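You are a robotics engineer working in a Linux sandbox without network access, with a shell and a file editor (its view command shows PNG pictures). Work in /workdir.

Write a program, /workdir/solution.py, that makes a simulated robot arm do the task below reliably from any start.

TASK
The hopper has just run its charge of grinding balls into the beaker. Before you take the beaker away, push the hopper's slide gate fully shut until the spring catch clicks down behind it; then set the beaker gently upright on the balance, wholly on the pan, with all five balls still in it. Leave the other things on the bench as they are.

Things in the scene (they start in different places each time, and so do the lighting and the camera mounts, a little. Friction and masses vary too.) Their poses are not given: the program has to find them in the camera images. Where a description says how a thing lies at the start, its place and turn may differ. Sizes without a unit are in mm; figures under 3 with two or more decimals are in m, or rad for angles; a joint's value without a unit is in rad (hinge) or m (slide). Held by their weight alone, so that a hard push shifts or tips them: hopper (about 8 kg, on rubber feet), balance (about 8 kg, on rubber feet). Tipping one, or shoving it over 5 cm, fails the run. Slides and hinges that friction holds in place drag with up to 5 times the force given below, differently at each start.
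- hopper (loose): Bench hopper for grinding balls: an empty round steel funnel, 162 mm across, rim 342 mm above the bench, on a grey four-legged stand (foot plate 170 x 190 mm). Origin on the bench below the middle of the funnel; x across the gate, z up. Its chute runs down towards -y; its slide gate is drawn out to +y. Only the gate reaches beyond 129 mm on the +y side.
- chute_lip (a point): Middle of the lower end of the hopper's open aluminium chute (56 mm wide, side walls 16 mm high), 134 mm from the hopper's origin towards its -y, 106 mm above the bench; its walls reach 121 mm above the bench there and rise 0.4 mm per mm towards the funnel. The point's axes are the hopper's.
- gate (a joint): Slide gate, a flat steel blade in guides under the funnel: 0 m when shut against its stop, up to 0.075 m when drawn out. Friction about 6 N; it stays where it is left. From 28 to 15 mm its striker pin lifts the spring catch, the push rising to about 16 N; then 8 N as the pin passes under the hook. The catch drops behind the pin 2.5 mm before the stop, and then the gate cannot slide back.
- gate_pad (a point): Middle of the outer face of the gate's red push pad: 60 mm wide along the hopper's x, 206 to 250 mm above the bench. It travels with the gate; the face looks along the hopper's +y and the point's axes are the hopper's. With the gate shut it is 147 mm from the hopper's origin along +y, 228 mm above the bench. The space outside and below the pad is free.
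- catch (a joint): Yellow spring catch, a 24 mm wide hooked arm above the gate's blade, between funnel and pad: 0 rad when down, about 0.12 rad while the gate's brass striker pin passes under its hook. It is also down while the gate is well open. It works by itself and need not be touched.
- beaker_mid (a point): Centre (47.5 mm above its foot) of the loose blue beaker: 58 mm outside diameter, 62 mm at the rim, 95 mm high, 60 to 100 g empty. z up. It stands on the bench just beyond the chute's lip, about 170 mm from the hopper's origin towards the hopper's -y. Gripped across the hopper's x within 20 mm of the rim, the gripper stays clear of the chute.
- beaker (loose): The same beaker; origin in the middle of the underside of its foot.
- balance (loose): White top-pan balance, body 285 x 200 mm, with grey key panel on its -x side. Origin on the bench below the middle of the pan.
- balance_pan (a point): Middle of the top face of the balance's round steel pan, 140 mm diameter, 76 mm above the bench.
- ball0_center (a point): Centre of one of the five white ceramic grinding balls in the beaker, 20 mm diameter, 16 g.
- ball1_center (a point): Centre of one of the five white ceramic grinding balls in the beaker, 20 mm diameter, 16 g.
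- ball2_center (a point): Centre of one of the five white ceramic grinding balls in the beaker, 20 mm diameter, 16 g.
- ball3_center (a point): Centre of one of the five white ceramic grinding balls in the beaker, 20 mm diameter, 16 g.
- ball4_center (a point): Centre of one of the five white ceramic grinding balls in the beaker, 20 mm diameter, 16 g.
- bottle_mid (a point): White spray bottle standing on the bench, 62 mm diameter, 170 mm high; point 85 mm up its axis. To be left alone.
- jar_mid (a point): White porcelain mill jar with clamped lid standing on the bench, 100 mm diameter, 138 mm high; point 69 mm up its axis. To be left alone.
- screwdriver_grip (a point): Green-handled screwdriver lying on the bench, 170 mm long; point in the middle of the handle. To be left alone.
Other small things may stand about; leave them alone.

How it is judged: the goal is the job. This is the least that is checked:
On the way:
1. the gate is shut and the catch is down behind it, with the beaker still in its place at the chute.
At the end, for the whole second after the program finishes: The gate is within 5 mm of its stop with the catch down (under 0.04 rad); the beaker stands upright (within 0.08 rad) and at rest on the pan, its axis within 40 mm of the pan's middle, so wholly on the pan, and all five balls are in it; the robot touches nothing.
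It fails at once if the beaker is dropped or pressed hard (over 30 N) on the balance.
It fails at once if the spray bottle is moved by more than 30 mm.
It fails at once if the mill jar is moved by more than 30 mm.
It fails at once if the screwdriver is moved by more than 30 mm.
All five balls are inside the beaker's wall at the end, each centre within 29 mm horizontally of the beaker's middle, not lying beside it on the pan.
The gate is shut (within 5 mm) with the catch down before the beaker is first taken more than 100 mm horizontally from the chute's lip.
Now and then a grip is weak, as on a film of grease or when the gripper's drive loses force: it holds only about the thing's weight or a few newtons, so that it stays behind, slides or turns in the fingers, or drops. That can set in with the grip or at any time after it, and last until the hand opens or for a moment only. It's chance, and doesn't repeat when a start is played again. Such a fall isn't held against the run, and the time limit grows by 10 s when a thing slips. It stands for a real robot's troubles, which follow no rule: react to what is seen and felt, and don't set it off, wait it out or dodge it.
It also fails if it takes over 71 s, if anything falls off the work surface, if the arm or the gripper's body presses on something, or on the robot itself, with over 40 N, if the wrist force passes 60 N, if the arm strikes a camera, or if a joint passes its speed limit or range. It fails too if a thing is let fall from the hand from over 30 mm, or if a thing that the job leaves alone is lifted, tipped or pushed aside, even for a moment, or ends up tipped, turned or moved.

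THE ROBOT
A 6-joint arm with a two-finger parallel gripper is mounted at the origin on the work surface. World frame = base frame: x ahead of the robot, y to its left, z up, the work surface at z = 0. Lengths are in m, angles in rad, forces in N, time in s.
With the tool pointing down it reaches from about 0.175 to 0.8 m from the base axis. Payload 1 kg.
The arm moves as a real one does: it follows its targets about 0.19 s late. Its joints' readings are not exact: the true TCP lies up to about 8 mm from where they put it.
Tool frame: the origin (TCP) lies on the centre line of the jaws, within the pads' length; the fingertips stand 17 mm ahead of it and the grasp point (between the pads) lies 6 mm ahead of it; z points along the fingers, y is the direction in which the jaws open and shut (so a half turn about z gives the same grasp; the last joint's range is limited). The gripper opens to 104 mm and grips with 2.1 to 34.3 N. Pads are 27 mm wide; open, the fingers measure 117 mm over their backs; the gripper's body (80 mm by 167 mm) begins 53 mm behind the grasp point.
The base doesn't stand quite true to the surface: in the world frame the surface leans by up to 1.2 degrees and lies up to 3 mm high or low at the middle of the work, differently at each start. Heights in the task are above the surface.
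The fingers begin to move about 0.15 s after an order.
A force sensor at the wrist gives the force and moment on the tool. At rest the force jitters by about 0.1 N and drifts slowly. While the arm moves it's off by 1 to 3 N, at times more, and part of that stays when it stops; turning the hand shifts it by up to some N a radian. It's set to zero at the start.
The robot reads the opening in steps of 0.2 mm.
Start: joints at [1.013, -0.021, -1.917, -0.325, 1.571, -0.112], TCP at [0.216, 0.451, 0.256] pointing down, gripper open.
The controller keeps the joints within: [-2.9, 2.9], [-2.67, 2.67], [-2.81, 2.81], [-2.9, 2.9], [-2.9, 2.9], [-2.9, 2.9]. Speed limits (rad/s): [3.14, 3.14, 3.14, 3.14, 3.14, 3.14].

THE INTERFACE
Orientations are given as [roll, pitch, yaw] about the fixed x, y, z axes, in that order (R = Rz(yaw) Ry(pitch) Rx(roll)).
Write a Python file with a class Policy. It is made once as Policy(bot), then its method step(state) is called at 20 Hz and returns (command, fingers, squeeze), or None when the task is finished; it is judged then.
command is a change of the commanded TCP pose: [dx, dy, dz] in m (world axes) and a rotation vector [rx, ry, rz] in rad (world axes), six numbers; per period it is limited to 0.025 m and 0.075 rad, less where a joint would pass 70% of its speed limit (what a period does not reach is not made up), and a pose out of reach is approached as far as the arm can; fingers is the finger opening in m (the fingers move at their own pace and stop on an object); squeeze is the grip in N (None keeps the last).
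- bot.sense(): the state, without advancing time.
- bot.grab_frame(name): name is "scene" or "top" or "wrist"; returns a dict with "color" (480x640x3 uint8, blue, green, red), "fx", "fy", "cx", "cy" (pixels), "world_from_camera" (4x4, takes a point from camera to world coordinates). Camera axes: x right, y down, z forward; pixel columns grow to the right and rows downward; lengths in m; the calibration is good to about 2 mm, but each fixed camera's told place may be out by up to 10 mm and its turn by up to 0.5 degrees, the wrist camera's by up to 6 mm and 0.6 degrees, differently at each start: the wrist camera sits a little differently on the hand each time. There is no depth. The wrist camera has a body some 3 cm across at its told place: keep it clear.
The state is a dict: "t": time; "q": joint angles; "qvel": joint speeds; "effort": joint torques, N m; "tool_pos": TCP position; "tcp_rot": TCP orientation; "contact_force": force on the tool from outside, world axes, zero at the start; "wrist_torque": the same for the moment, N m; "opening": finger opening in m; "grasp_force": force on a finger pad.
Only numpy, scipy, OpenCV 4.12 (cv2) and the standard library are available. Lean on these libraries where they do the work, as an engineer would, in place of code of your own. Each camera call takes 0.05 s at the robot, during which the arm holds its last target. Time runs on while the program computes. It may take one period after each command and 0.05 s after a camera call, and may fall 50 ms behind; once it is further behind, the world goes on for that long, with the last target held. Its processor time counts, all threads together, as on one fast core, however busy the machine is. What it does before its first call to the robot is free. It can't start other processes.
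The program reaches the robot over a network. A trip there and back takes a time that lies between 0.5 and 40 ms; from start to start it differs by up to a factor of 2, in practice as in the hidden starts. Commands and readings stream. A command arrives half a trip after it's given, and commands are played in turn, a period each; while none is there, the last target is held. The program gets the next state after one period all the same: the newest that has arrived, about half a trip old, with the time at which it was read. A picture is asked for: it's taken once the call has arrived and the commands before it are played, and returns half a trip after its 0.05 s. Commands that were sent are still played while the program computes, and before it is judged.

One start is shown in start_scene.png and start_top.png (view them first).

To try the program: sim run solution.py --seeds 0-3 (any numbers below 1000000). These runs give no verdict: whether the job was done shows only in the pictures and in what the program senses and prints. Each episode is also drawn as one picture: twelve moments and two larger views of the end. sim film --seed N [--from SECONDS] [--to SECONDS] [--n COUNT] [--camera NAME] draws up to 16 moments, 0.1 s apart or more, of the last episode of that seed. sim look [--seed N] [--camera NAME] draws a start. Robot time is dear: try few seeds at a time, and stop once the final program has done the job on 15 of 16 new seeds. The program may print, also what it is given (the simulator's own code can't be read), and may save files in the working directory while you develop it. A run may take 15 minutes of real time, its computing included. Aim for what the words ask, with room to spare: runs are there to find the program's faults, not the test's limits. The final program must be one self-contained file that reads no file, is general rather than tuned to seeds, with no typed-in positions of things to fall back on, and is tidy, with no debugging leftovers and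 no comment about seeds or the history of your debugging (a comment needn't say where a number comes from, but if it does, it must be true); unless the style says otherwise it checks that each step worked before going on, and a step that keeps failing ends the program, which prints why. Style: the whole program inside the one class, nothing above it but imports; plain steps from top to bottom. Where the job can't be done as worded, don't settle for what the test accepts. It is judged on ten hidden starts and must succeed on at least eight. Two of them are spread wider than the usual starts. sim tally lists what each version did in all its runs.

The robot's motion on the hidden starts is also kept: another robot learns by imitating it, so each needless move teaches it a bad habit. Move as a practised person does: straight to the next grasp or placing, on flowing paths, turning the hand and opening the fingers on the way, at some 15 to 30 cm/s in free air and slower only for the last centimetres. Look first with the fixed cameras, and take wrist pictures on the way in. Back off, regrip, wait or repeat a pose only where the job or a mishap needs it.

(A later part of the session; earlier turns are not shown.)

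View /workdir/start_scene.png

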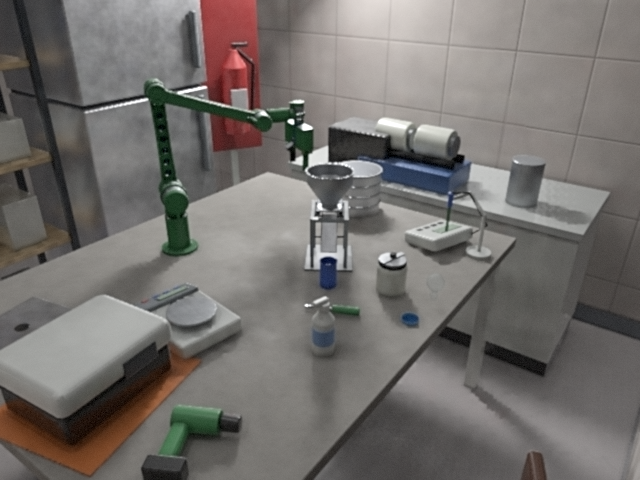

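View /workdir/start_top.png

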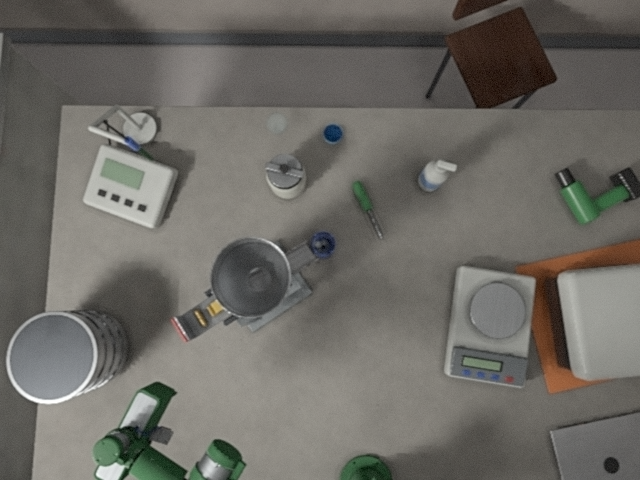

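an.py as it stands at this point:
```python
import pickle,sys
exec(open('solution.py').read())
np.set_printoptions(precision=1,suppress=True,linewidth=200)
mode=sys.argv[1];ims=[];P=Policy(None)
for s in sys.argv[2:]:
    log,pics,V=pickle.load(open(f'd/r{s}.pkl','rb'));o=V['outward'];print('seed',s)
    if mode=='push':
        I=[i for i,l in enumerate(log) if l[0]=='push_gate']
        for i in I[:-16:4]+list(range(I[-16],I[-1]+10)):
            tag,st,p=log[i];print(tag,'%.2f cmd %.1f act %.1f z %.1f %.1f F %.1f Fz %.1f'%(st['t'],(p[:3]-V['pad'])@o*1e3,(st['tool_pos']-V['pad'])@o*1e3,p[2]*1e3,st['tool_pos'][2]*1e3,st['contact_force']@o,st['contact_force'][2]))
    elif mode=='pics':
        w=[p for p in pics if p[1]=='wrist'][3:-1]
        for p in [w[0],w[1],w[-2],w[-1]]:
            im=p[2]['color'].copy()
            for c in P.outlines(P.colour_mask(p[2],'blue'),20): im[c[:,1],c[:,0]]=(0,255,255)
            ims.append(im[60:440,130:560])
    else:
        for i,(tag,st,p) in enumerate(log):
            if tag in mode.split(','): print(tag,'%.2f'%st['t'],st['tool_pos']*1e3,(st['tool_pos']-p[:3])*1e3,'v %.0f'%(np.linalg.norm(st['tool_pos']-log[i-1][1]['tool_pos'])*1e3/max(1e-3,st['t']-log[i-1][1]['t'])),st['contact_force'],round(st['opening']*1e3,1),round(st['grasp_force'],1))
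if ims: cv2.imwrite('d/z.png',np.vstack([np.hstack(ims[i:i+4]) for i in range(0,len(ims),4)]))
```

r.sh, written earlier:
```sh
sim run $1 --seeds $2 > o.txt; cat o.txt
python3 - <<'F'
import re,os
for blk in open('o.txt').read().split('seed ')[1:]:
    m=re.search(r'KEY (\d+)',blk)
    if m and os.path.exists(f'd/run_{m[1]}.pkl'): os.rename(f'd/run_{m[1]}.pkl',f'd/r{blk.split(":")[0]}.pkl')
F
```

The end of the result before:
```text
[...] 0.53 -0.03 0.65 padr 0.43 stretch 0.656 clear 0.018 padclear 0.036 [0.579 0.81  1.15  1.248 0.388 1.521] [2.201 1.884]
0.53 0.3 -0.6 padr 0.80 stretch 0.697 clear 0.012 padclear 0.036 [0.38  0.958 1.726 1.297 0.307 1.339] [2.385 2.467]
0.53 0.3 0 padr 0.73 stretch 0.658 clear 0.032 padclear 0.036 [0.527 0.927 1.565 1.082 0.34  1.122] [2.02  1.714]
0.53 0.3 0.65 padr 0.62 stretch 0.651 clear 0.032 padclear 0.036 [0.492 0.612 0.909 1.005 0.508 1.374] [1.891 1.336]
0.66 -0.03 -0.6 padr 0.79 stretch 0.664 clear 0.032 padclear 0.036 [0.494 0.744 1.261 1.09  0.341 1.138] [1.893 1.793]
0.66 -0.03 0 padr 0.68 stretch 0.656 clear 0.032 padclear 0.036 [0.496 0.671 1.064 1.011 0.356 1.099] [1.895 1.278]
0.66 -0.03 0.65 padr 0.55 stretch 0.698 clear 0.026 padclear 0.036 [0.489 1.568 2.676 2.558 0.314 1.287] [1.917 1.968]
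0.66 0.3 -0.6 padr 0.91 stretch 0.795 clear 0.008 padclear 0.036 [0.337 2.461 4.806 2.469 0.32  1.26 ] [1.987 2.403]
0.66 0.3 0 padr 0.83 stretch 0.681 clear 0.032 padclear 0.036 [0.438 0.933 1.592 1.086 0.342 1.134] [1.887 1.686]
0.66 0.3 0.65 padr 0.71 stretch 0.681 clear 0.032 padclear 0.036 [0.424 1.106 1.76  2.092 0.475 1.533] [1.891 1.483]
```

```bash
cd /workdir; cat solution.py wrap.py > dev.py; bash r.sh dev.py 6-13 | grep -v -e drawn -e printed -e KEY -e ' 0.00 ' | sed 's/(forces.*limit)//'
```

```text
seed 6: ran (13.29 s, 0.09 s of it while the program computed)
  peaks : {'wrist_N': 21.93, 'joint_speed': 0.33}
     1.17 reach_pad red [456.4 394.  231.8] d [0.6 0.1 3.8] (array([0.4, 0.9]), 79, 8) 36ms
     3.88 pushed, travel 52.8 left 1.4 friction 12.2 touch 17.0
     6.68 reach_beaker blue [454.7  31.1   0.8] d [-3.   5.5  0.8] (array([0.7, 1.5]), 125, 9) 52ms
     7.04 reach_beaker blue [455.1  29.8   3.5] d [ 0.4 -1.3  2.8] (array([0.7, 1.4]), 118, 4) 20ms
     11.81 let_go blue [ 397.6 -241.3   79.6] d [-1.2 -1.8 -4. ] (array([0.6, 2. ]), 144, 8) 43ms
    Done: the gate is latched and the beaker stands on the pan.
seed 7: ran (13.97 s, 0.07 s of it while the program computed)
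  peaks : {'wrist_N': 21.11, 'joint_speed': 0.35}
     1.94 reach_pad red [642.  250.9 229.1] d [0.8 1.2 1.1] (array([0.1, 0.6]), 121, 6) 28ms
     4.71 pushed, travel 45.4 left -1.1 friction 12.3 touch 17.1
     7.51 reach_beaker blue [517.9 -80.5  -6.3] d [-5.6  7.5 -6.3] (array([0.7, 1.1]), 122, 10) 32ms
     7.88 reach_beaker blue [518.7 -81.1  -5.5] d [ 0.7 -0.6  0.8] (array([0.6, 1.3]), 114, 4) 32ms
     12.48 let_go blue [ 472.3 -257.    65.8] d [ 0.4 -0.3 -3.2] (array([0.6, 1.4]), 138, 7) 40ms
    Done: the gate is latched and the beaker stands on the pan.
seed 8: ran (13.39 s, 0.06 s of it while the program computed)
  peaks : {'wrist_N': 21.92, 'joint_speed': 0.44}
     1.02 reach_pad red [412.1 358.8 228. ] d [-4.4  2.1 -0. ] (array([0.3, 0.6]), 134, 9) 28ms
     3.64 pushed, travel 45.2 left 1.0 friction 12.0 touch 16.4
     6.44 reach_beaker blue [521.5  18.7  -3.6] d [-6.9  6.3 -3.6] (array([0.7, 1.4]), 121, 7) 44ms
     6.81 reach_beaker blue [522.4  18.6  -2.1] d [ 0.9 -0.1  1.5] (array([1.1, 1.8]), 114, 4) 28ms
     11.91 let_go blue [ 487.  -356.2   77.9] d [-0.5 -2.5 -1. ] (array([1.4, 4.3]), 118, 7) 42ms
    Done: the gate is latched and the beaker stands on the pan.
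seed 9: ran (14.36 s, 0.09 s of it while the program computed)
  peaks : {'wrist_N': 17.11, 'joint_speed': 0.35}
     1.96 reach_pad red [654.3 275.3 222.1] d [-11.6  -4.   -5.9] (array([0.3, 0.5]), 143, 15) 48ms
     4.72 pushed, travel 47.8 left -0.2 friction 8.2 touch 16.2
     7.58 reach_beaker blue [561.3 -76.9  -3.7] d [-14.9  -2.5  -3.7] (array([0.4, 0.9]), 125, 12) 56ms
     7.94 reach_beaker blue [561.6 -77.   -2.9] d [ 0.3 -0.1  0.7] (array([1. , 1.7]), 118, 4) 32ms
     9.89 sag 6.0
     10.41 sag 5.4
     12.88 let_go blue [ 593.1 -242.9   73.4] d [0.3 2.8 1.5] (array([0.9, 2.5]), 142, 11) 52ms
    Done: the gate is latched and the beaker stands on the pan.
seed 10: ran (13.83 s, 0.08 s of it while the program computed)
  peaks : {'wrist_N': 21.8, 'joint_speed': 0.34}
     1.66 reach_pad red [574.  304.1 224.5] d [-5.1 -3.3 -3.5] (array([0.4, 0.6]), 125, 7) 36ms
     4.52 pushed, travel 59.7 left 1.2 friction 12.6 touch 19.8
     7.32 reach_beaker blue [501.5 -57.   -2.9] d [-3.8  3.4 -2.9] (array([0.6, 1.3]), 122, 7) 40ms
     7.68 reach_beaker blue [501.7 -57.1  -2.4] d [ 0.2 -0.1  0.5] (array([0.7, 1.5]), 114, 4) 24ms
     12.34 let_go blue [ 552.4 -248.1   72.8] d [-1.6 -3.9 -2.3] (array([1.5, 3.6]), 152, 9) 48ms
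    Done: the gate is latched and the beaker stands on the pan.
seed 11: ran (13.8 s, 0.09 s of it while the program computed)
  peaks : {'wrist_N': 21.4, 'joint_speed': 0.33}
     1.52 reach_pad red [525.9 246.7 225.3] d [ 7.7  4.2 -2.7] (array([0.1, 0.5]), 79, 13) 35ms
     4.43 pushed, travel 46.7 left -1.3 friction 12.4 touch 13.1
     7.28 reach_beaker blue [ 427.5 -102.6   -6.6] d [ 4.6  6.8 -6.6] (array([0.3, 0.6]), 122, 11) 48ms
     7.64 reach_beaker blue [ 428.7 -101.8   -9. ] d [ 1.2  0.8 -2.4] (array([0.5, 0.9]), 114, 5) 42ms
     12.32 let_go blue [ 572.8 -301.7   69.4] d [-0.5 -0.7 -3.3] (array([0.6, 1.5]), 142, 8) 41ms
    Done: the gate is latched and the beaker stands on the pan.
seed 12: ran (14.0 s, 0.11 s of it while the program computed)
  peaks : {'wrist_N': 22.55, 'joint_speed': 0.34}
     1.52 reach_pad red [553.  403.  223.5] d [-4.4 -4.7 -4.5] (array([0.4, 0.7]), 144, 9) 43ms
     4.63 pushed, travel 54.9 left -2.5 friction 12.5 touch 17.1
     7.48 reach_beaker blue [541.2  26.1   4.7] d [-3.6 -8.1  4.7] (array([0.4, 0.8]), 126, 9) 47ms
     7.79 reach_beaker blue [540.8  26.3   3.5] d [-0.4  0.1 -1.2] (array([0.6, 0.9]), 110, 4) 40ms
     12.52 let_go blue [ 613.8 -242.6   78.1] d [ 0.4 -0.4 -8.7] (array([0.5, 1.6]), 137, 9) 40ms
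    Done: the gate is latched and the beaker stands on the pan.
seed 13: ran (13.86 s, 0.08 s of it while the program computed)
  peaks : {'wrist_N': 20.68, 'joint_speed': 0.35}
     1.06 reach_pad red [426.7 398.4 227.6] d [ -7.8 -11.6  -0.4] (array([0.5, 0.8]), 138, 15) 48ms
     4.03 pushed, travel 66.5 left 0.9 friction 12.6 touch 19.2
     6.83 reach_beaker blue [467.1  23.9   3.1] d [-11.9  -8.    3.1] (array([0.7, 1.9]), 126, 11) 32ms
     7.14 reach_beaker blue [467.6  24.3   3.3] d [0.5 0.3 0.2] (array([1.1, 1.8]), 112, 4) 20ms
     12.38 let_go blue [ 583.8 -271.6   71.7] d [-1.7  2.5 -5.6] (array([0.8, 2.3]), 137, 7) 20ms
    Done: the gate is latched and the beaker stands on the pan.
8 run
```

```bash
cd /workdir; python3 an.py carry,set_down 9 | cut -c1-130 | sed -n 14,45p; bash r.sh dev.py 14-25 | grep -v -e drawn -e printed -e KEY -e ' 0.00 ' -e 'reach_pad red' | sed 's/(forces.*limit)//'
```

```text
carry 9.64 [559.3 -86.8 136.1] [ -4.7  25.  -53.1] v 236 [-3.8  1.1 -2. ] 58.3 22.1
carry 9.69 [560.6 -87.8 149.6] [ -5.8  36.8 -42. ] v 272 [-2.6 -0.2 -2.3] 58.3 22.1
carry 9.74 [562.5 -89.3 162. ] [ -6.3  48.2 -31. ] v 254 [-2.2  3.   0.2] 58.3 22.1
carry 9.79 [564.  -96.1 171.8] [ -7.2  54.3 -22. ] v 240 [-2.8  0.7 -0.2] 58.3 22.1
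carry 9.84 [ 565.7 -104.8  178.9] [ -8.   58.6 -15.1] v 226 [-1.6 -0.1 -0.9] 58.3 22.1
carry 9.89 [ 567.5 -115.   184.6] [-9.8 67.5 -9.8] v 237 [-2.3  0.3 -0.7] 58.3 22.1
carry 10.01 [ 571.9 -142.1  191.9] [-8.7 57.8 -2.1] v 244 [-2.3  1.1 -2.3] 58.3 22.1
carry 10.06 [ 572.8 -152.6  193. ] [-9.8 57.6 -0.3] v 211 [-3.8  0.7 -0.9] 58.3 22.1
carry 10.11 [ 575.  -161.6  193.6] [-9.3 57.7  1.5] v 187 [-3.6  0.1 -1.6] 58.3 22.1
carry 10.16 [ 578.1 -171.7  194.1] [-7.7 55.6  3.8] v 211 [-2.7  2.2 -0.7] 58.3 22.0
carry 10.21 [ 580.3 -184.5  194.2] [-6.7 49.5  6.3] v 259 [-2.7  1.2 -0.9] 58.3 22.1
carry 10.26 [ 582.  -197.2  193.8] [-6.  42.1  8.8] v 256 [-2.3  0.5 -1.6] 58.3 22.1
carry 10.31 [ 583.2 -209.3  192.8] [-5.5 33.7 11.4] v 244 [-2.3 -2.1 -1.7] 58.3 22.1
carry 10.36 [ 584.9 -218.2  191.5] [-4.2 27.  14. ] v 182 [-2.3  0.2 -1.9] 58.3 22.1
carry 10.41 [ 586.3 -225.9  189.6] [-3.  20.3 15.4] v 162 [-2.   0.  -1.9] 58.3 22.0
carry 10.53 [ 588.4 -238.1  183.1] [-1.   8.5 11.5] v 119 [-2.8 -0.6 -2.1] 58.3 22.1
carry 10.57 [ 589.  -240.7  180.7] [-0.4  5.9 10.6] v 73 [-3.1  0.6 -2.2] 58.3 22.1
set_down 10.62 [ 589.7 -242.7  178.7] [0.3 3.9 9.7] v 57 [-2.6 -0.1 -2.2] 58.3 22.1
set_down 10.68 [ 590.2 -244.   176.6] [0.8 2.6 8.5] v 51 [-2.9 -0.3 -2.3] 58.3 22.1
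set_down 10.72 [ 590.5 -244.8  174.5] [1.1 1.8 7.5] v 45 [-2.5 -0.2 -2.2] 58.3 22.1
set_down 10.78 [ 590.9 -245.4  173. ] [1.5 1.2 7. ] v 33 [-3.2 -0.  -1.6] 58.3 22.1
set_down 10.82 [ 591.4 -245.9  172. ] [2.  0.7 7. ] v 24 [-2.7  0.4 -1.7] 58.3 22.1
set_down 10.88 [ 591.8 -246.2  171.2] [2.4 0.4 7.2] v 19 [-2.5 -0.  -1.3] 58.3 22.1
set_down 10.93 [ 592.  -246.4  170.4] [2.6 0.2 7.3] v 19 [-2.4  0.1 -1.3] 58.3 22.1
set_down 10.97 [ 592.  -246.5  169.1] [2.6 0.1 7.1] v 24 [-2.8  0.2 -1.1] 58.3 22.1
set_down 11.03 [ 591.8 -246.5  167.8] [2.4 0.1 6.8] v 27 [-2.9  0.4 -1.8] 58.3 22.1
set_down 11.07 [ 591.7 -246.4  166.5] [2.3 0.2 6.5] v 26 [-3.5  0.5 -1.6] 58.3 22.1
set_down 11.12 [ 591.6 -246.4  165.3] [2.2 0.2 6.3] v 24 [-3.   0.1 -1.3] 58.3 22.1
set_down 11.18 [ 591.5 -246.4  164.2] [2.1 0.2 6.1] v 23 [-2.7  0.3 -1.2] 58.3 22.1
set_down 11.22 [ 591.4 -246.4  163.1] [2.  0.2 6. ] v 22 [-2.6  0.2 -2. ] 58.3 22.1
set_down 11.28 [ 591.3 -246.4  162. ] [1.9 0.2 5.9] v 22 [-2.6  0.4 -1.5] 58.3 22.1
set_down 11.32 [ 591.3 -246.4  160.9] [1.9 0.2 5.9] v 21 [-2.6 -0.  -1.7] 58.3 22.1
seed 14: ran (13.97 s, 0.12 s of it while the program computed)
  peaks : {'wrist_N': 21.27, 'joint_speed': 0.34}
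     4.66 pushed, travel 57.0 left -3.2 friction 12.2 touch 20.2
     7.51 reach_beaker blue [600.1 -84.3  -1.7] d [-3.1 -4.9 -1.7] (array([0.5, 1. ]), 124, 8) 20ms
     7.88 reach_beaker blue [599.9 -84.   -1.9] d [-0.2  0.3 -0.3] (array([0.7, 1.4]), 117, 3) 16ms
     9.30 sag 3.2
     9.82 sag 3.2
     10.32 sag 3.2
     12.49 let_go blue [ 552.3 -250.7   74.3] d [ 1.  -3.1 -2.6] (array([0.5, 1.9]), 141, 10) 20ms
    Done: the gate is latched and the beaker stands on the pan.
seed 15: ran (14.07 s, 0.11 s of it while the program computed)
  peaks : {'wrist_N': 20.67, 'joint_speed': 0.33}
     4.40 pushed, travel 50.8 left -0.2 friction 12.1 touch 16.2
     7.20 reach_beaker blue [ 445.6 -110.8  -10.4] d [ -2.1   0.9 -10.4] (array([0.8, 1.5]), 120, 8) 36ms
     7.57 reach_beaker blue [ 445.3 -112.2   -8.2] d [-0.3 -1.5  2.1] (array([0.6, 1.6]), 114, 4) 16ms
     12.58 let_go blue [ 652.5 -294.4   64.1] d [-0.2  0.5 -2.2] (array([0.5, 2.1]), 138, 5) 16ms
    Done: the gate is latched and the beaker stands on the pan.
seed 16: ran (18.39 s, 0.12 s of it while the program computed)
  peaks : {'wrist_N': 20.49, 'joint_speed': 0.39}
     4.31 pushed, travel 54.4 left -3.4 friction 12.3 touch 16.2
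     7.16 reach_beaker blue [560.3  34.6   3.4] d [0.6 8.3 3.4] (array([0.5, 1.5]), 126, 10) 20ms
     7.47 reach_beaker blue [561.   34.3   4.1] d [ 0.7 -0.4  0.7] (array([0.9, 1.7]), 115, 4) 16ms
     8.95 sag 7.4
    The grip is weak; putting the beaker back.
     11.37 let_go blue [562.9  27.5   2.3] d [-2.   1.7 -6.6] (array([1. , 1.8]), 138, 7) 19ms
    The beaker is not on the pan; taking it again.
     11.72 reach_beaker blue [562.8  27.5   2.8] d [-0.1 -0.1  0.4] (array([1.2, 1.8]), 134, 3) 12ms
     16.90 let_go blue [ 436.6 -353.9   79.3] d [-0.4  0.3 -5.3] (array([0.7, 1.7]), 141, 8) 16ms
    Done: the gate is latched and the beaker stands on the pan.
seed 17: ran (13.47 s, 0.12 s of it while the program computed)
  peaks : {'wrist_N': 20.52, 'joint_speed': 0.32}
     3.91 pushed, travel 56.5 left 2.1 friction 12.1 touch 21.3
     6.71 reach_beaker blue [441.8 -87.1  -4. ] d [ 4.5 -5.9 -4. ] (array([0.7, 1.3]), 124, 7) 19ms
     7.08 reach_beaker blue [442.4 -87.1  -3.1] d [0.6 0.  1. ] (array([0.7, 1.3]), 115, 4) 16ms
     11.99 let_go blue [ 590.7 -301.3   69.5] d [-0.3 -1.5 -1.3] (array([0.5, 1.4]), 140, 9) 20ms
    Done: the gate is latched and the beaker stands on the pan.
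seed 18: ran (17.86 s, 0.09 s of it while the program computed)
  peaks : {'wrist_N': 22.81, 'joint_speed': 0.38}
     4.67 pushed, travel 60.2 left -0.2 friction 12.1 touch 13.8
     7.47 reach_beaker blue [530.6  24.4   3. ] d [-6.6 -7.6  3. ] (array([0.3, 0.6]), 125, 11) 28ms
     7.79 reach_beaker blue [530.6  24.8   2.3] d [ 0.   0.4 -0.6] (array([0.4, 0.9]), 111, 3) 18ms
    The grip is weak; putting the beaker back.
     10.62 let_go blue [532.9  20.    1.3] d [ 3.2  2.5 -2.5] (array([0.4, 0.8]), 140, 8) 20ms
    The beaker is not on the pan; taking it again.
     10.93 reach_beaker blue [533.   20.1   0.9] d [ 0.1  0.1 -0.4] (array([0.4, 0.9]), 135, 3) 16ms
     12.40 sag 2.1
     12.91 sag 7.3
     13.42 sag 7.3
     16.38 let_go blue [ 444.7 -218.5   77.3] d [-2.1 -4.3  4.1] (array([1.1, 2. ]), 122, 10) 24ms
    Done: the gate is latched and the beaker stands on the pan.
seed 19: ran (13.98 s, 0.09 s of it while the program computed)
  peaks : {'wrist_N': 22.39, 'joint_speed': 0.38}
     4.67 pushed, travel 53.4 left 0.2 friction 12.8 touch 15.1
     7.53 reach_beaker blue [502.2  -0.6  -7. ] d [-13.2 -10.2  -7. ] (array([0.5, 1. ]), 124, 11) 23ms
     7.89 reach_beaker blue [502.5   0.4  -7.5] d [ 0.2  1.  -0.5] (array([0.4, 1. ]), 114, 4) 16ms
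     12.51 let_go blue [ 554.  -178.    67.1] d [-0.4 -0.8 -4.1] (array([0.5, 1.2]), 138, 8) 16ms
    Done: the gate is latched and the beaker stands on the pan.
seed 20: ran (14.07 s, 0.11 s of it while the program computed)
  peaks : {'wrist_N': 20.57, 'joint_speed': 0.35}
     4.83 pushed, travel 47.0 left -1.9 friction 12.0 touch 16.2
     7.68 reach_beaker blue [575.7 -75.9   3.1] d [-4.7 10.9  3.1] (array([0.4, 0.8]), 126, 7) 20ms
     7.99 reach_beaker blue [575.6 -76.4   3.1] d [-0.  -0.5  0. ] (array([0.4, 0.7]), 112, 4) 16ms
     12.60 let_go blue [ 440.5 -270.4   75.6] d [ 0.7  0.7 -6.6] (array([0.5, 1.8]), 138, 9) 20ms
    Done: the gate is latched and the beaker stands on the pan.
seed 21: ran (18.12 s, 0.12 s of it while the program computed)
  peaks : {'wrist_N': 21.42, 'joint_speed': 0.33}
     4.40 pushed, travel 50.7 left 1.3 friction 12.3 touch 15.0
     7.25 reach_beaker blue [542.2 -40.    4.1] d [-14.2  -6.8   4.1] (array([0.7, 1.6]), 127, 12) 20ms
     7.57 reach_beaker blue [542.8 -39.8   4.1] d [ 0.6  0.2 -0. ] (array([0.9, 2.2]), 113, 4) 16ms
     9.05 sag 7.3
    The grip is weak; putting the beaker back.
     11.62 let_go blue [546.2 -49.9   2.7] d [ 1.  -1.  -2.5] (array([1.1, 2.5]), 139, 7) 20ms
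    The beaker is not on the pan; taking it again.
     11.93 reach_beaker blue [546.2 -49.8   2.7] d [-0.1  0.1 -0. ] (array([1.2, 2.3]), 133, 3) 12ms
     16.64 let_go blue [ 410.7 -299.1   81.1] d [-0.9  0.1 -4. ] (array([0.8, 2.9]), 142, 6) 12ms
    Done: the gate is latched and the beaker stands on the pan.
seed 22: ran (14.06 s, 0.1 s of it while the program computed)
  peaks : {'wrist_N': 20.34, 'joint_speed': 0.35}
     4.72 pushed, travel 56.0 left -0.2 friction 12.5 touch 17.9
     7.58 reach_beaker blue [621.3 -14.6  -4.1] d [-3.1  5.4 -4.1] (array([0.4, 1.2]), 123, 9) 20ms
     7.93 reach_beaker blue [621.8 -14.   -5.2] d [ 0.5  0.6 -1.1] (array([0.7, 1.6]), 116, 4) 16ms
     12.57 let_go blue [ 454.4 -242.7   71.7] d [-0.3  1.8 -4.2] (array([0.8, 1.9]), 141, 6) 16ms
    Done: the gate is latched and the beaker stands on the pan.
seed 23: ran (13.74 s, 0.12 s of it while the program computed)
  peaks : {'wrist_N': 22.03, 'joint_speed': 0.34}
     4.59 pushed, travel 53.9 left 0.4 friction 12.3 touch 16.7
     7.39 reach_beaker blue [424.2 -89.7   4.7] d [-3.  10.8  4.7] (array([0.6, 1. ]), 128, 11) 17ms
     7.70 reach_beaker blue [424.5 -90.    4.6] d [ 0.3 -0.3 -0.1] (array([0.7, 1.3]), 113, 4) 12ms
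     12.26 let_go blue [ 509.8 -284.6   82.9] d [-0.4 -1.8 -1.4] (array([0.5, 0.9]), 142, 9) 20ms
    Done: the gate is latched and the beaker stands on the pan.
seed 24: ran (1.48 s)
  peaks : {'wrist_N': 0.29, 'joint_speed': 0.0}
    Stopped: no hopper with a beaker at its chute was found
seed 25: ran (16.64 s, 0.12 s of it while the program computed)
  peaks : {'wrist_N': 22.15, 'joint_speed': 0.36}
     5.45 pushed, travel 60.5 left -4.3 friction 12.6 touch 13.6
     8.30 reach_beaker blue [490.  -88.3   1.2] d [3.9 2.3 1.2] (array([0.4, 0.6]), 125, 6) 28ms
     8.62 reach_beaker blue [489.6 -88.1   2.6] d [-0.4  0.2  1.4] (array([0.9, 1.3]), 111, 4) 28ms
     11.10 sag 33.1
     15.16 let_go blue [ 630.9 -308.6   75.9] d [-2.3 -1.8 -4.2] (array([1.2, 4. ]), 151, 10) 20ms
    Done: the gate is latched and the beaker stands on the pan.
12 run
```

```bash
cd /workdir; grep -A9 'seed 2[45]:' o.txt; python3 an.py grip,carry,set_down 16 | head -62 | cut -c1-120; python3 an.py grip,carry,set_down 18 | head -34 | cut -c1-120;python3 an.py carry,set_down 25 | sed -n '25~3p' | cut -c1-120; python3 - <<'E'
import pickle
exec(open('solution.py').read())
p=Policy(None)
f=pickle.load(open('d/r24.pkl','rb'))[1][0][2]
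print(list(p.red_strips(f)))
for o in p.outlines(p.colour_mask(f,'red'),3): print(cv2.minAreaRect(np.float32(1000*p.on_level(f,o,.25))),cv2.contourArea(o))
s,pl=p.circle_scores(f,.342,.081);pk=(s>.35)&(s==cv2.dilate(s,np.ones((31,31))));print(pl[pk],s[pk])
m=np.dstack([p.colour_mask(f,c) for c in('blue','green','red')])
P=pickle.load(open('d/r25.pkl','rb'))[1];print([(x[0],x[3]['t']) for x in P])
w=[x[2]['color'] for x in P if x[0] in('grip','carry')]
cv2.imwrite('d/z.png',np.vstack([np.hstack([f['color'],m,P[0][2]['color']]),np.hstack([w[0],w[-2],w[-1]])]))
E
```

View /workdir/d/z.png

```text
seed 24: ran (1.48 s)
  peaks (forces smoothed over 0.04 s; joint_speed as a share of its limit): {'wrist_N': 0.29, 'joint_speed': 0.0}
  printed:
    Stopped: no hopper with a beaker at its chute was found
    KEY 200416
seed 25: ran (16.64 s, 0.12 s of it while the program computed)
  peaks (forces smoothed over 0.04 s; joint_speed as a share of its limit): {'wrist_N': 22.15, 'joint_speed': 0.36}
  printed:
     0.00  blue [486.1 -90.6  -0. ] d [-8.  -3.6 -0. ] (array([0.5, 0.8]), 73, 5) 20ms
     2.13 reach_pad red [673.2 253.2 225.5] d [ 6.1  4.8 -2.5] (array([0.4, 0.7]), 139, 12) 20ms
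     5.45 pushed, travel 60.5 left -4.3 friction 12.6 touch 13.6
     8.30 reach_beaker blue [490.  -88.3   1.2] d [3.9 2.3 1.2] (array([0.4, 0.6]), 125, 6) 28ms
     8.62 reach_beaker blue [489.6 -88.1   2.6] d [-0.4  0.2  1.4] (array([0.9, 1.3]), 111, 4) 28ms
     11.10 sag 33.1
     15.16 let_go blue [ 630.9 -308.6   75.9] d [-2.3 -1.8 -4.2] (array([1.2, 4. ]), 151, 10) 20ms
seed 16
grip 8.03 [561.4  31.6 101.3] [ 0.4 -2.7 16.2] v 104 [-1.4  2.7  0.2] 103.7 0.0
grip 8.08 [561.5  32.1  97.1] [ 0.5 -2.1 11.9] v 85 [-1.4  3.3 -0.3] 103.7 0.0
grip 8.13 [561.5  32.6  93.6] [ 0.6 -1.6  8.5] v 69 [-1.   3.5  0.2] 103.7 0.0
grip 8.18 [561.5  33.1  91.2] [ 0.5 -1.2  6. ] v 50 [-1.   2.7  0.9] 103.7 0.0
grip 8.23 [561.6  33.5  89.6] [ 0.6 -0.8  4.5] v 32 [-1.1  3.   0.8] 99.1 0.0
grip 8.28 [561.6  33.8  88.6] [ 0.7 -0.4  3.5] v 20 [-1.3  2.9  0.7] 88.1 0.0
grip 8.33 [561.7  34.1  88. ] [ 0.7 -0.2  2.9] v 13 [-1.7  3.3  0.8] 74.9 0.0
grip 8.38 [561.7  34.3  87.6] [0.7 0.  2.5] v 9 [-0.8  2.5  0. ] 61.2 16.7
grip 8.43 [561.8  34.4  87.6] [0.9 0.2 2.5] v 4 [-2.1  2.9  1.8] 60.1 27.7
carry 8.48 [561.9  34.5  87.6] [0.8 0.9 1.4] v 2 [-2.   2.6  2.2] 60.1 27.7
carry 8.60 [562.   34.6  87.6] [ 0.6  2.3 -0.9] v 1 [-2.3  2.5  3.2] 60.1 27.7
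carry 8.65 [562.   34.6  87.5] [ 0.2  4.1 -4.5] v 1 [-2.   2.4  3. ] 60.1 27.7
carry 8.70 [562.   34.7  87.5] [-0.2  6.1 -9.6] v 1 [-1.5  2.4  3.1] 60.1 27.7
carry 8.75 [561.7  34.8  87.6] [ -0.9   8.1 -16.3] v 6 [-0.1  3.1  1.5] 60.1 27.9
carry 8.80 [560.6  34.3  87.8] [ -2.3   9.1 -24.3] v 24 [-0.6  3.2 -0.6] 60.1 27.8
carry 8.85 [559.3  33.5  88.9] [ -3.8   9.  -33.1] v 37 [-1.2  3.1 -2.2] 60.1 27.8
carry 8.90 [559.6  32.3  92.8] [ -3.6   7.8 -40.5] v 83 [-1.3  1.5 -2.1] 58.7 27.9
carry 8.95 [560.4  30.9  99. ] [ -2.7   6.4 -33.3] v 128 [-0.9  3.2 -1.7] 58.8 27.9
carry 9.07 [562.3  26.7 117.2] [ -0.8   2.2 -12.8] v 161 [-0.5  3.5 -0.9] 58.8 27.9
carry 9.12 [563.   26.3 123.4] [-0.1  1.8 -2.9] v 125 [-0.9  4.3  0.1] 58.8 27.9
carry 9.17 [563.2  25.9 127. ] [0.1 1.4 5.7] v 73 [-1.4  3.1 -0. ] 58.8 27.9
carry 9.22 [563.2  25.7 128.5] [ 0.1  1.3 13.1] v 30 [-1.3  3.3 -0.6] 58.8 27.9
carry 9.27 [563.   25.6 128.4] [-0.1  1.1 18.1] v 6 [-2.   3.  -1.3] 58.8 27.9
carry 9.32 [564.1  25.4 128.1] [ 1.   0.9 22.1] v 23 [-1.3  3.2 -0.3] 58.8 27.9
carry 9.37 [564.8  25.2 125.8] [ 1.7  0.7 23. ] v 48 [-1.2  3.  -0.1] 58.8 27.9
carry 9.42 [564.6  25.1 121.5] [ 1.5  0.7 21.1] v 86 [-1.   3.9 -1. ] 58.8 27.9
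carry 9.47 [564.1  25.2 116.6] [ 1.   0.7 17.7] v 97 [-0.9  3.9 -0.6] 58.8 27.9
set_down 9.52 [563.8  25.2 112.2] [ 0.7  0.7 14.2] v 90 [-1.3  3.1 -1.7] 58.8 27.9
set_down 9.57 [563.7  25.2 108.4] [ 0.6  0.7 11.4] v 76 [-1.2  3.5 -0.8] 58.8 27.9
set_down 9.62 [563.6  25.2 105.4] [0.5 0.7 9.5] v 59 [-1.3  3.2 -1.3] 58.8 27.9
set_down 9.67 [563.6  25.2 103.2] [0.5 0.7 8.2] v 45 [-1.5  3.  -1.3] 58.8 27.9
set_down 9.72 [563.7  25.2 101.5] [0.6 0.7 7.5] v 34 [-1.6  3.3 -1.2] 58.8 27.9
set_down 9.77 [563.8  25.2 100.1] [0.6 0.7 7.1] v 28 [-1.   2.9 -1. ] 58.8 27.9
set_down 9.82 [563.8  25.2  98.9] [0.7 0.7 6.9] v 25 [-0.9  2.7 -0.9] 58.8 27.9
set_down 9.87 [563.8  25.2  97.7] [0.7 0.7 6.8] v 23 [-0.8  3.  -0.9] 58.8 27.9
set_down 9.92 [563.8  25.2  96.6] [0.7 0.7 6.7] v 22 [-1.   3.1 -0.5] 58.8 27.9
set_down 9.97 [563.8  25.2  95.6] [0.7 0.7 6.6] v 22 [-1.1  3.4 -1. ] 58.8 27.9
set_down 10.02 [563.8  25.2  94.5] [0.7 0.7 6.5] v 21 [-1.3  3.  -0.7] 58.8 27.9
set_down 10.07 [563.8  25.2  93.5] [0.7 0.7 6.5] v 21 [-1.1  2.7 -1.2] 58.8 27.9
set_down 10.12 [563.8  25.2  92.4] [0.7 0.7 6.5] v 21 [-1.4  3.  -1. ] 58.8 27.9
set_down 10.17 [563.8  25.2  91.4] [0.6 0.7 6.4] v 20 [-1.2  3.1 -1.2] 58.8 27.9
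set_down 10.22 [563.8  25.2  90.4] [0.6 0.7 6.4] v 21 [-1.1  3.  -1.5] 58.8 27.9
set_down 10.27 [564.3  25.5  90.1] [1.2 1.  2.1] v 14 [-1.6  3.2  2. ] 58.8 27.9
grip 12.28 [563.5  28.1  96.1] [ 0.7  0.7 12.4] v 90 [-1.1  3.4  0.7] 103.7 0.0
grip 12.33 [563.5  28.1  92.6] [0.7 0.7 8.8] v 71 [-1.2  3.1  1.1] 103.7 0.0
grip 12.38 [563.4  28.1  90. ] [0.6 0.7 6.2] v 52 [-1.5  2.7  0.5] 103.7 0.0
grip 12.43 [563.4  28.2  88.2] [0.6 0.7 4.5] v 34 [-1.4  2.8  0.2] 103.7 0.0
grip 12.48 [563.5  28.2  87.2] [0.7 0.7 3.4] v 21 [-1.3  2.9  0.7] 99.1 0.0
grip 12.53 [563.6  28.1  86.6] [0.8 0.7 2.8] v 12 [-1.2  2.8  0.6] 88.1 0.0
grip 12.58 [563.6  28.2  86.2] [0.8 0.7 2.5] v 8 [-1.3  3.2  0.6] 74.9 0.0
grip 12.63 [563.6  28.2  86. ] [0.8 0.7 2.2] v 5 [-2.2  3.   1.7] 61.0 0.8
grip 12.68 [563.6  28.1  85.9] [0.8 0.7 2.1] v 2 [-1.7  2.9  1.2] 58.5 28.1
carry 12.73 [563.7  28.1  85.9] [0.7 1.3 1.1] v 1 [-1.8  2.8  1.5] 58.5 28.1
carry 12.85 [563.7  28.2  85.9] [ 0.5  2.7 -1.3] v 1 [-2.   2.9  1.8] 58.5 28.1
carry 12.90 [563.7  28.2  85.9] [ 0.1  4.5 -5. ] v 0 [-1.9  3.   1.8] 58.5 28.1
carry 12.95 [563.7  28.2  85.9] [ -0.4   6.6 -10.3] v 1 [-1.7  2.9  1.6] 58.5 28.2
carry 13.00 [563.3  28.2  85.9] [ -1.2   8.4 -17.1] v 7 [-0.7  3.2  1.2] 58.5 28.2
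carry 13.05 [562.2  27.5  86.2] [ -2.6   9.1 -25.4] v 27 [-1.3  2.9 -1.4] 58.5 28.1
carry 13.10 [561.2  26.7  87.7] [ -3.7   8.9 -34. ] v 40 [-2.   3.2 -2.5] 58.5 28.1
carry 13.15 [561.6  25.5  92.1] [ -3.3   7.7 -41.2] v 91 [-1.3  2.5 -2.4] 58.5 28.1
carry 13.20 [562.6  23.8  98.5] [ -2.3   6.1 -54.6] v 134 [-0.4  2.8 -1. ] 58.5 28.1
seed 18
grip 8.36 [529.6  26.1  99.1] [-1.   1.3 15.8] v 108 [ 2.3 -0.7 -0.3] 103.7 0.0
grip 8.41 [529.7  26.2  94.8] [-0.9  1.5 11.5] v 86 [ 2.3 -0.8  0.1] 103.7 0.0
grip 8.46 [529.7  26.4  91.4] [-0.9  1.6  8. ] v 69 [ 2.2 -0.4 -0.5] 103.7 0.0
grip 8.51 [529.8  26.6  88.9] [-0.9  1.8  5.5] v 50 [ 2.6 -0.9 -0.7] 103.7 0.0
grip 8.56 [529.8  26.7  87.3] [-0.8  1.9  3.9] v 32 [ 2.6 -0.4 -0. ] 99.1 0.0
grip 8.61 [529.9  26.8  86.3] [-0.7  2.   2.9] v 20 [ 2.7 -0.6  0.2] 88.1 0.0
grip 8.66 [530.   26.8  85.6] [-0.7  2.1  2.3] v 13 [ 2.1 -0.3  0.3] 74.9 0.0
grip 8.71 [530.   26.8  85.2] [-0.6  2.1  1.9] v 9 [ 2.6 -0.4 -0.3] 61.0 0.6
grip 8.76 [530.2  26.8  85.2] [-0.5  2.1  1.8] v 3 [ 2.  -0.3  1.8] 59.1 27.7
carry 8.81 [530.2  26.8  85.2] [-0.3  2.7  0.8] v 1 [ 1.6 -0.5  2.4] 59.1 27.7
carry 8.93 [530.   26.4  84.6] [-0.3  3.6 -1.9] v 6 [ 2.5 -1.1 -0.3] 58.8 15.7
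carry 8.97 [529.9  26.1  84.4] [-0.2  4.  -2. ] v 7 [ 2.9 -0.3  0.3] 59.3 5.1
carry 9.03 [529.9  26.   84.4] [ 0.   5.6 -1.5] v 2 [ 3.  -0.4  0.6] 59.4 4.4
carry 9.07 [529.3  25.6  84.1] [-0.1  7.6 -1.1] v 16 [ 2.3 -0.2 -0.3] 59.3 4.3
carry 9.12 [529.   24.9  84.3] [-0.1  8.8 -0.4] v 16 [ 2.4 -0.4 -0.5] 59.3 4.3
carry 9.18 [528.9  23.8  84.6] [-0.   8.9  0.2] v 22 [ 2.2 -0.3 -1. ] 59.3 4.3
set_down 9.22 [528.8  22.4  84.9] [-0.1  7.5  1.5] v 29 [ 2.1  0.  -0.7] 59.3 4.3
set_down 9.28 [528.7  20.8  85.1] [-0.2  5.9  2.7] v 33 [ 2.7  0.2 -0.1] 59.3 4.3
set_down 9.32 [528.6  19.3  85.1] [-0.3  4.4  3.7] v 30 [ 2.9 -0.   0.1] 59.3 4.3
set_down 9.38 [528.6  18.4  85.1] [-0.3  3.5  4.6] v 18 [2.2 0.2 1. ] 58.5 27.8
set_down 9.43 [528.6  17.7  85.1] [-0.3  2.8  5.6] v 15 [ 2.1 -0.1  0.3] 58.5 27.8
set_down 9.47 [528.7  17.3  85. ] [-0.2  2.4  6.6] v 9 [1.6 0.4 1.9] 58.5 27.9
set_down 9.53 [529.1  17.4  84.9] [0.2 2.5 2.5] v 8 [1.2 0.2 3.5] 58.5 27.9
grip 11.49 [532.7  21.1  94.7] [-0.3  1.  12.8] v 97 [ 2.6 -0.2  0.1] 103.7 0.0
grip 11.54 [532.6  21.2  90.8] [-0.4  1.1  8.9] v 77 [2.4 0.3 0.4] 103.7 0.0
grip 11.59 [532.5  21.3  88. ] [-0.5  1.2  6.1] v 57 [2.8 0.2 0.4] 103.7 0.0
grip 11.64 [532.5  21.3  86.1] [-0.5  1.2  4.2] v 38 [ 2.4 -0.3  0.1] 103.7 0.0
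grip 11.69 [532.5  21.4  84.9] [-0.5  1.3  3. ] v 23 [ 2.3 -0.1  0. ] 99.1 0.0
grip 11.74 [532.5  21.4  84.2] [-0.5  1.3  2.3] v 14 [ 2.5  0.1 -0.1] 88.1 0.0
grip 11.79 [532.5  21.5  83.8] [-0.5  1.3  1.9] v 9 [ 2.5 -0.4 -0. ] 74.9 0.0
grip 11.84 [532.5  21.5  83.5] [-0.5  1.4  1.6] v 5 [ 3.  -0.7 -0.5] 61.0 0.7
grip 11.89 [532.6  21.5  83.5] [-0.4  1.3  1.6] v 2 [ 1.9 -0.4  1.2] 59.0 27.5
carry 11.94 [532.7  21.4  83.5] [-0.2  2.   0.5] v 1 [ 1.5 -0.6  1.6] 59.0 27.4
carry 10.95 [ 558.5 -195.1  200.5] [-34.8  59.6   3.5] v 290 [ 1.8  0.3 -0.9] 60.1 26.7
carry 11.10 [ 580.9 -231.7  199.6] [-33.1  53.1   2.1] v 284 [-1.2 -1.5 -1.9] 60.1 26.7
carry 11.31 [ 605.5 -267.9  196.4] [-21.   35.3 -10.6] v 180 [-0.9  0.4 -1.3] 60.1 26.7
carry 11.46 [ 620.3 -289.5  202.5] [-9.2 17.9 -1.8] v 160 [ 0.  -0.2 -1.1] 60.1 26.7
set_down 11.61 [ 628.2 -301.   206.7] [-1.4  6.5  6. ] v 62 [ 0.5  0.5 -0.5] 60.1 26.7
set_down 11.76 [ 630.4 -304.4  203.8] [0.9 3.1 6.1] v 25 [ 0.5  0.5 -0.8] 60.1 26.7
set_down 11.91 [ 631.4 -305.6  201.6] [1.9 1.9 6.9] v 16 [ 0.2  0.2 -1.3] 60.1 26.7
set_down 12.06 [ 632.4 -306.5  200.4] [2.9 1.  8.7] v 12 [ 0.2  0.4 -1. ] 60.1 26.7
set_down 12.21 [ 632.3 -306.5  197.1] [2.8 0.9 8.4] v 26 [ 0.5  0.5 -0.6] 60.1 26.7
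set_down 12.36 [ 632.1 -306.4  193.6] [2.5 1.  7.9] v 22 [ 0.5  0.2 -0.9] 60.1 26.7
set_down 12.51 [ 632.  -306.4  190.4] [2.4 1.1 7.7] v 21 [ 0.1  0.5 -0.6] 60.1 26.7
set_down 12.66 [ 631.9 -306.4  187.3] [2.4 1.1 7.6] v 20 [ 0.1  0.2 -1.2] 60.1 26.7
set_down 12.81 [ 631.9 -306.4  184.3] [2.4 1.1 7.6] v 20 [ 0.6  0.3 -0.7] 60.1 26.7
set_down 12.96 [ 631.9 -306.4  181.3] [2.4 1.1 7.5] v 20 [-0.   0.3 -1.3] 60.1 26.7
set_down 13.11 [ 631.9 -306.4  178.3] [2.4 1.1 7.5] v 20 [ 0.   0.4 -1.1] 60.1 26.7
set_down 13.26 [ 631.9 -306.3  175.2] [2.4 1.1 7.5] v 20 [ 0.5  0.5 -1.1] 60.1 26.7
set_down 13.41 [ 631.9 -306.4  172.2] [2.3 1.1 7.5] v 20 [ 0.1  0.2 -0.7] 60.1 26.7
set_down 13.56 [ 631.9 -306.3  169.2] [2.4 1.1 7.5] v 20 [-0.1  0.4 -0.7] 60.1 26.7
set_down 13.71 [ 631.9 -306.3  166.2] [2.4 1.1 7.5] v 20 [ 0.1  0.4 -0.9] 60.1 26.7
set_down 13.86 [ 631.9 -306.3  163.2] [2.4 1.2 7.5] v 20 [ 0.   0.5 -1.2] 60.1 26.7
set_down 14.01 [ 632.4 -306.5  161.3] [2.9 1.  8.6] v 10 [-0.2  0.6  1.2] 60.1 26.5
[]
((426.6846618652344, -301.01336669921875), (10.38585376739502, 14.961191177368164), 1.5663723945617676) 28.0
((447.7876892089844, 276.2339172363281), (17.0777587890625, 6.433128356933594), 3.177496910095215) 15.5
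((468.98992919921875, 279.55438232421875), (12.865663528442383, 2.1532602310180664), 3.1778101921081543) 5.0
((1116.94482421875, -217.30091857910156), (11.626729965209961, 5.272432327270508), 15.82174015045166) 3.5
((1134.28173828125, -250.2407684326172), (23.232994079589844, 21.622440338134766), 0.9940727949142456) 42.0
((1142.387451171875, -279.149658203125), (12.547463417053223, 11.505136489868164), 70.48345184326172) 7.5
((1150.8482666015625, -301.59771728515625), (4.440031051635742, 13.004687309265137), 29.246463775634766) 4.5
((1167.1221923828125, -296.2889404296875), (11.304810523986816, 21.502025604248047), 52.28350067138672) 6.0
((1171.509765625, -324.817138671875), (27.994543075561523, 22.67034912109375), 20.192707061767578) 54.5
[[ 0.54  -0.19 ]
 [ 0.494  0.072]
 [ 0.336  0.48 ]
 [ 0.678  0.516]
 [ 0.334  0.64 ]] [0.5322203 0.5869055 0.4097028 0.476241  0.9760997]
[('', 0.0), ('', 0.0), ('reach_pad', 2.1333), ('reach_beaker', 8.3), ('reach_beaker', 8.6167), ('grip', 9.625), ('carry', 10.0833), ('carry', 10.5917), ('carry', 11.1), ('let_go', 15.1583), ('', 15.1583), ('', 15.1583)]
Exception ignored on flushing sys.stdout:
BrokenPipeError: [Errno 32] Broken pipe
```

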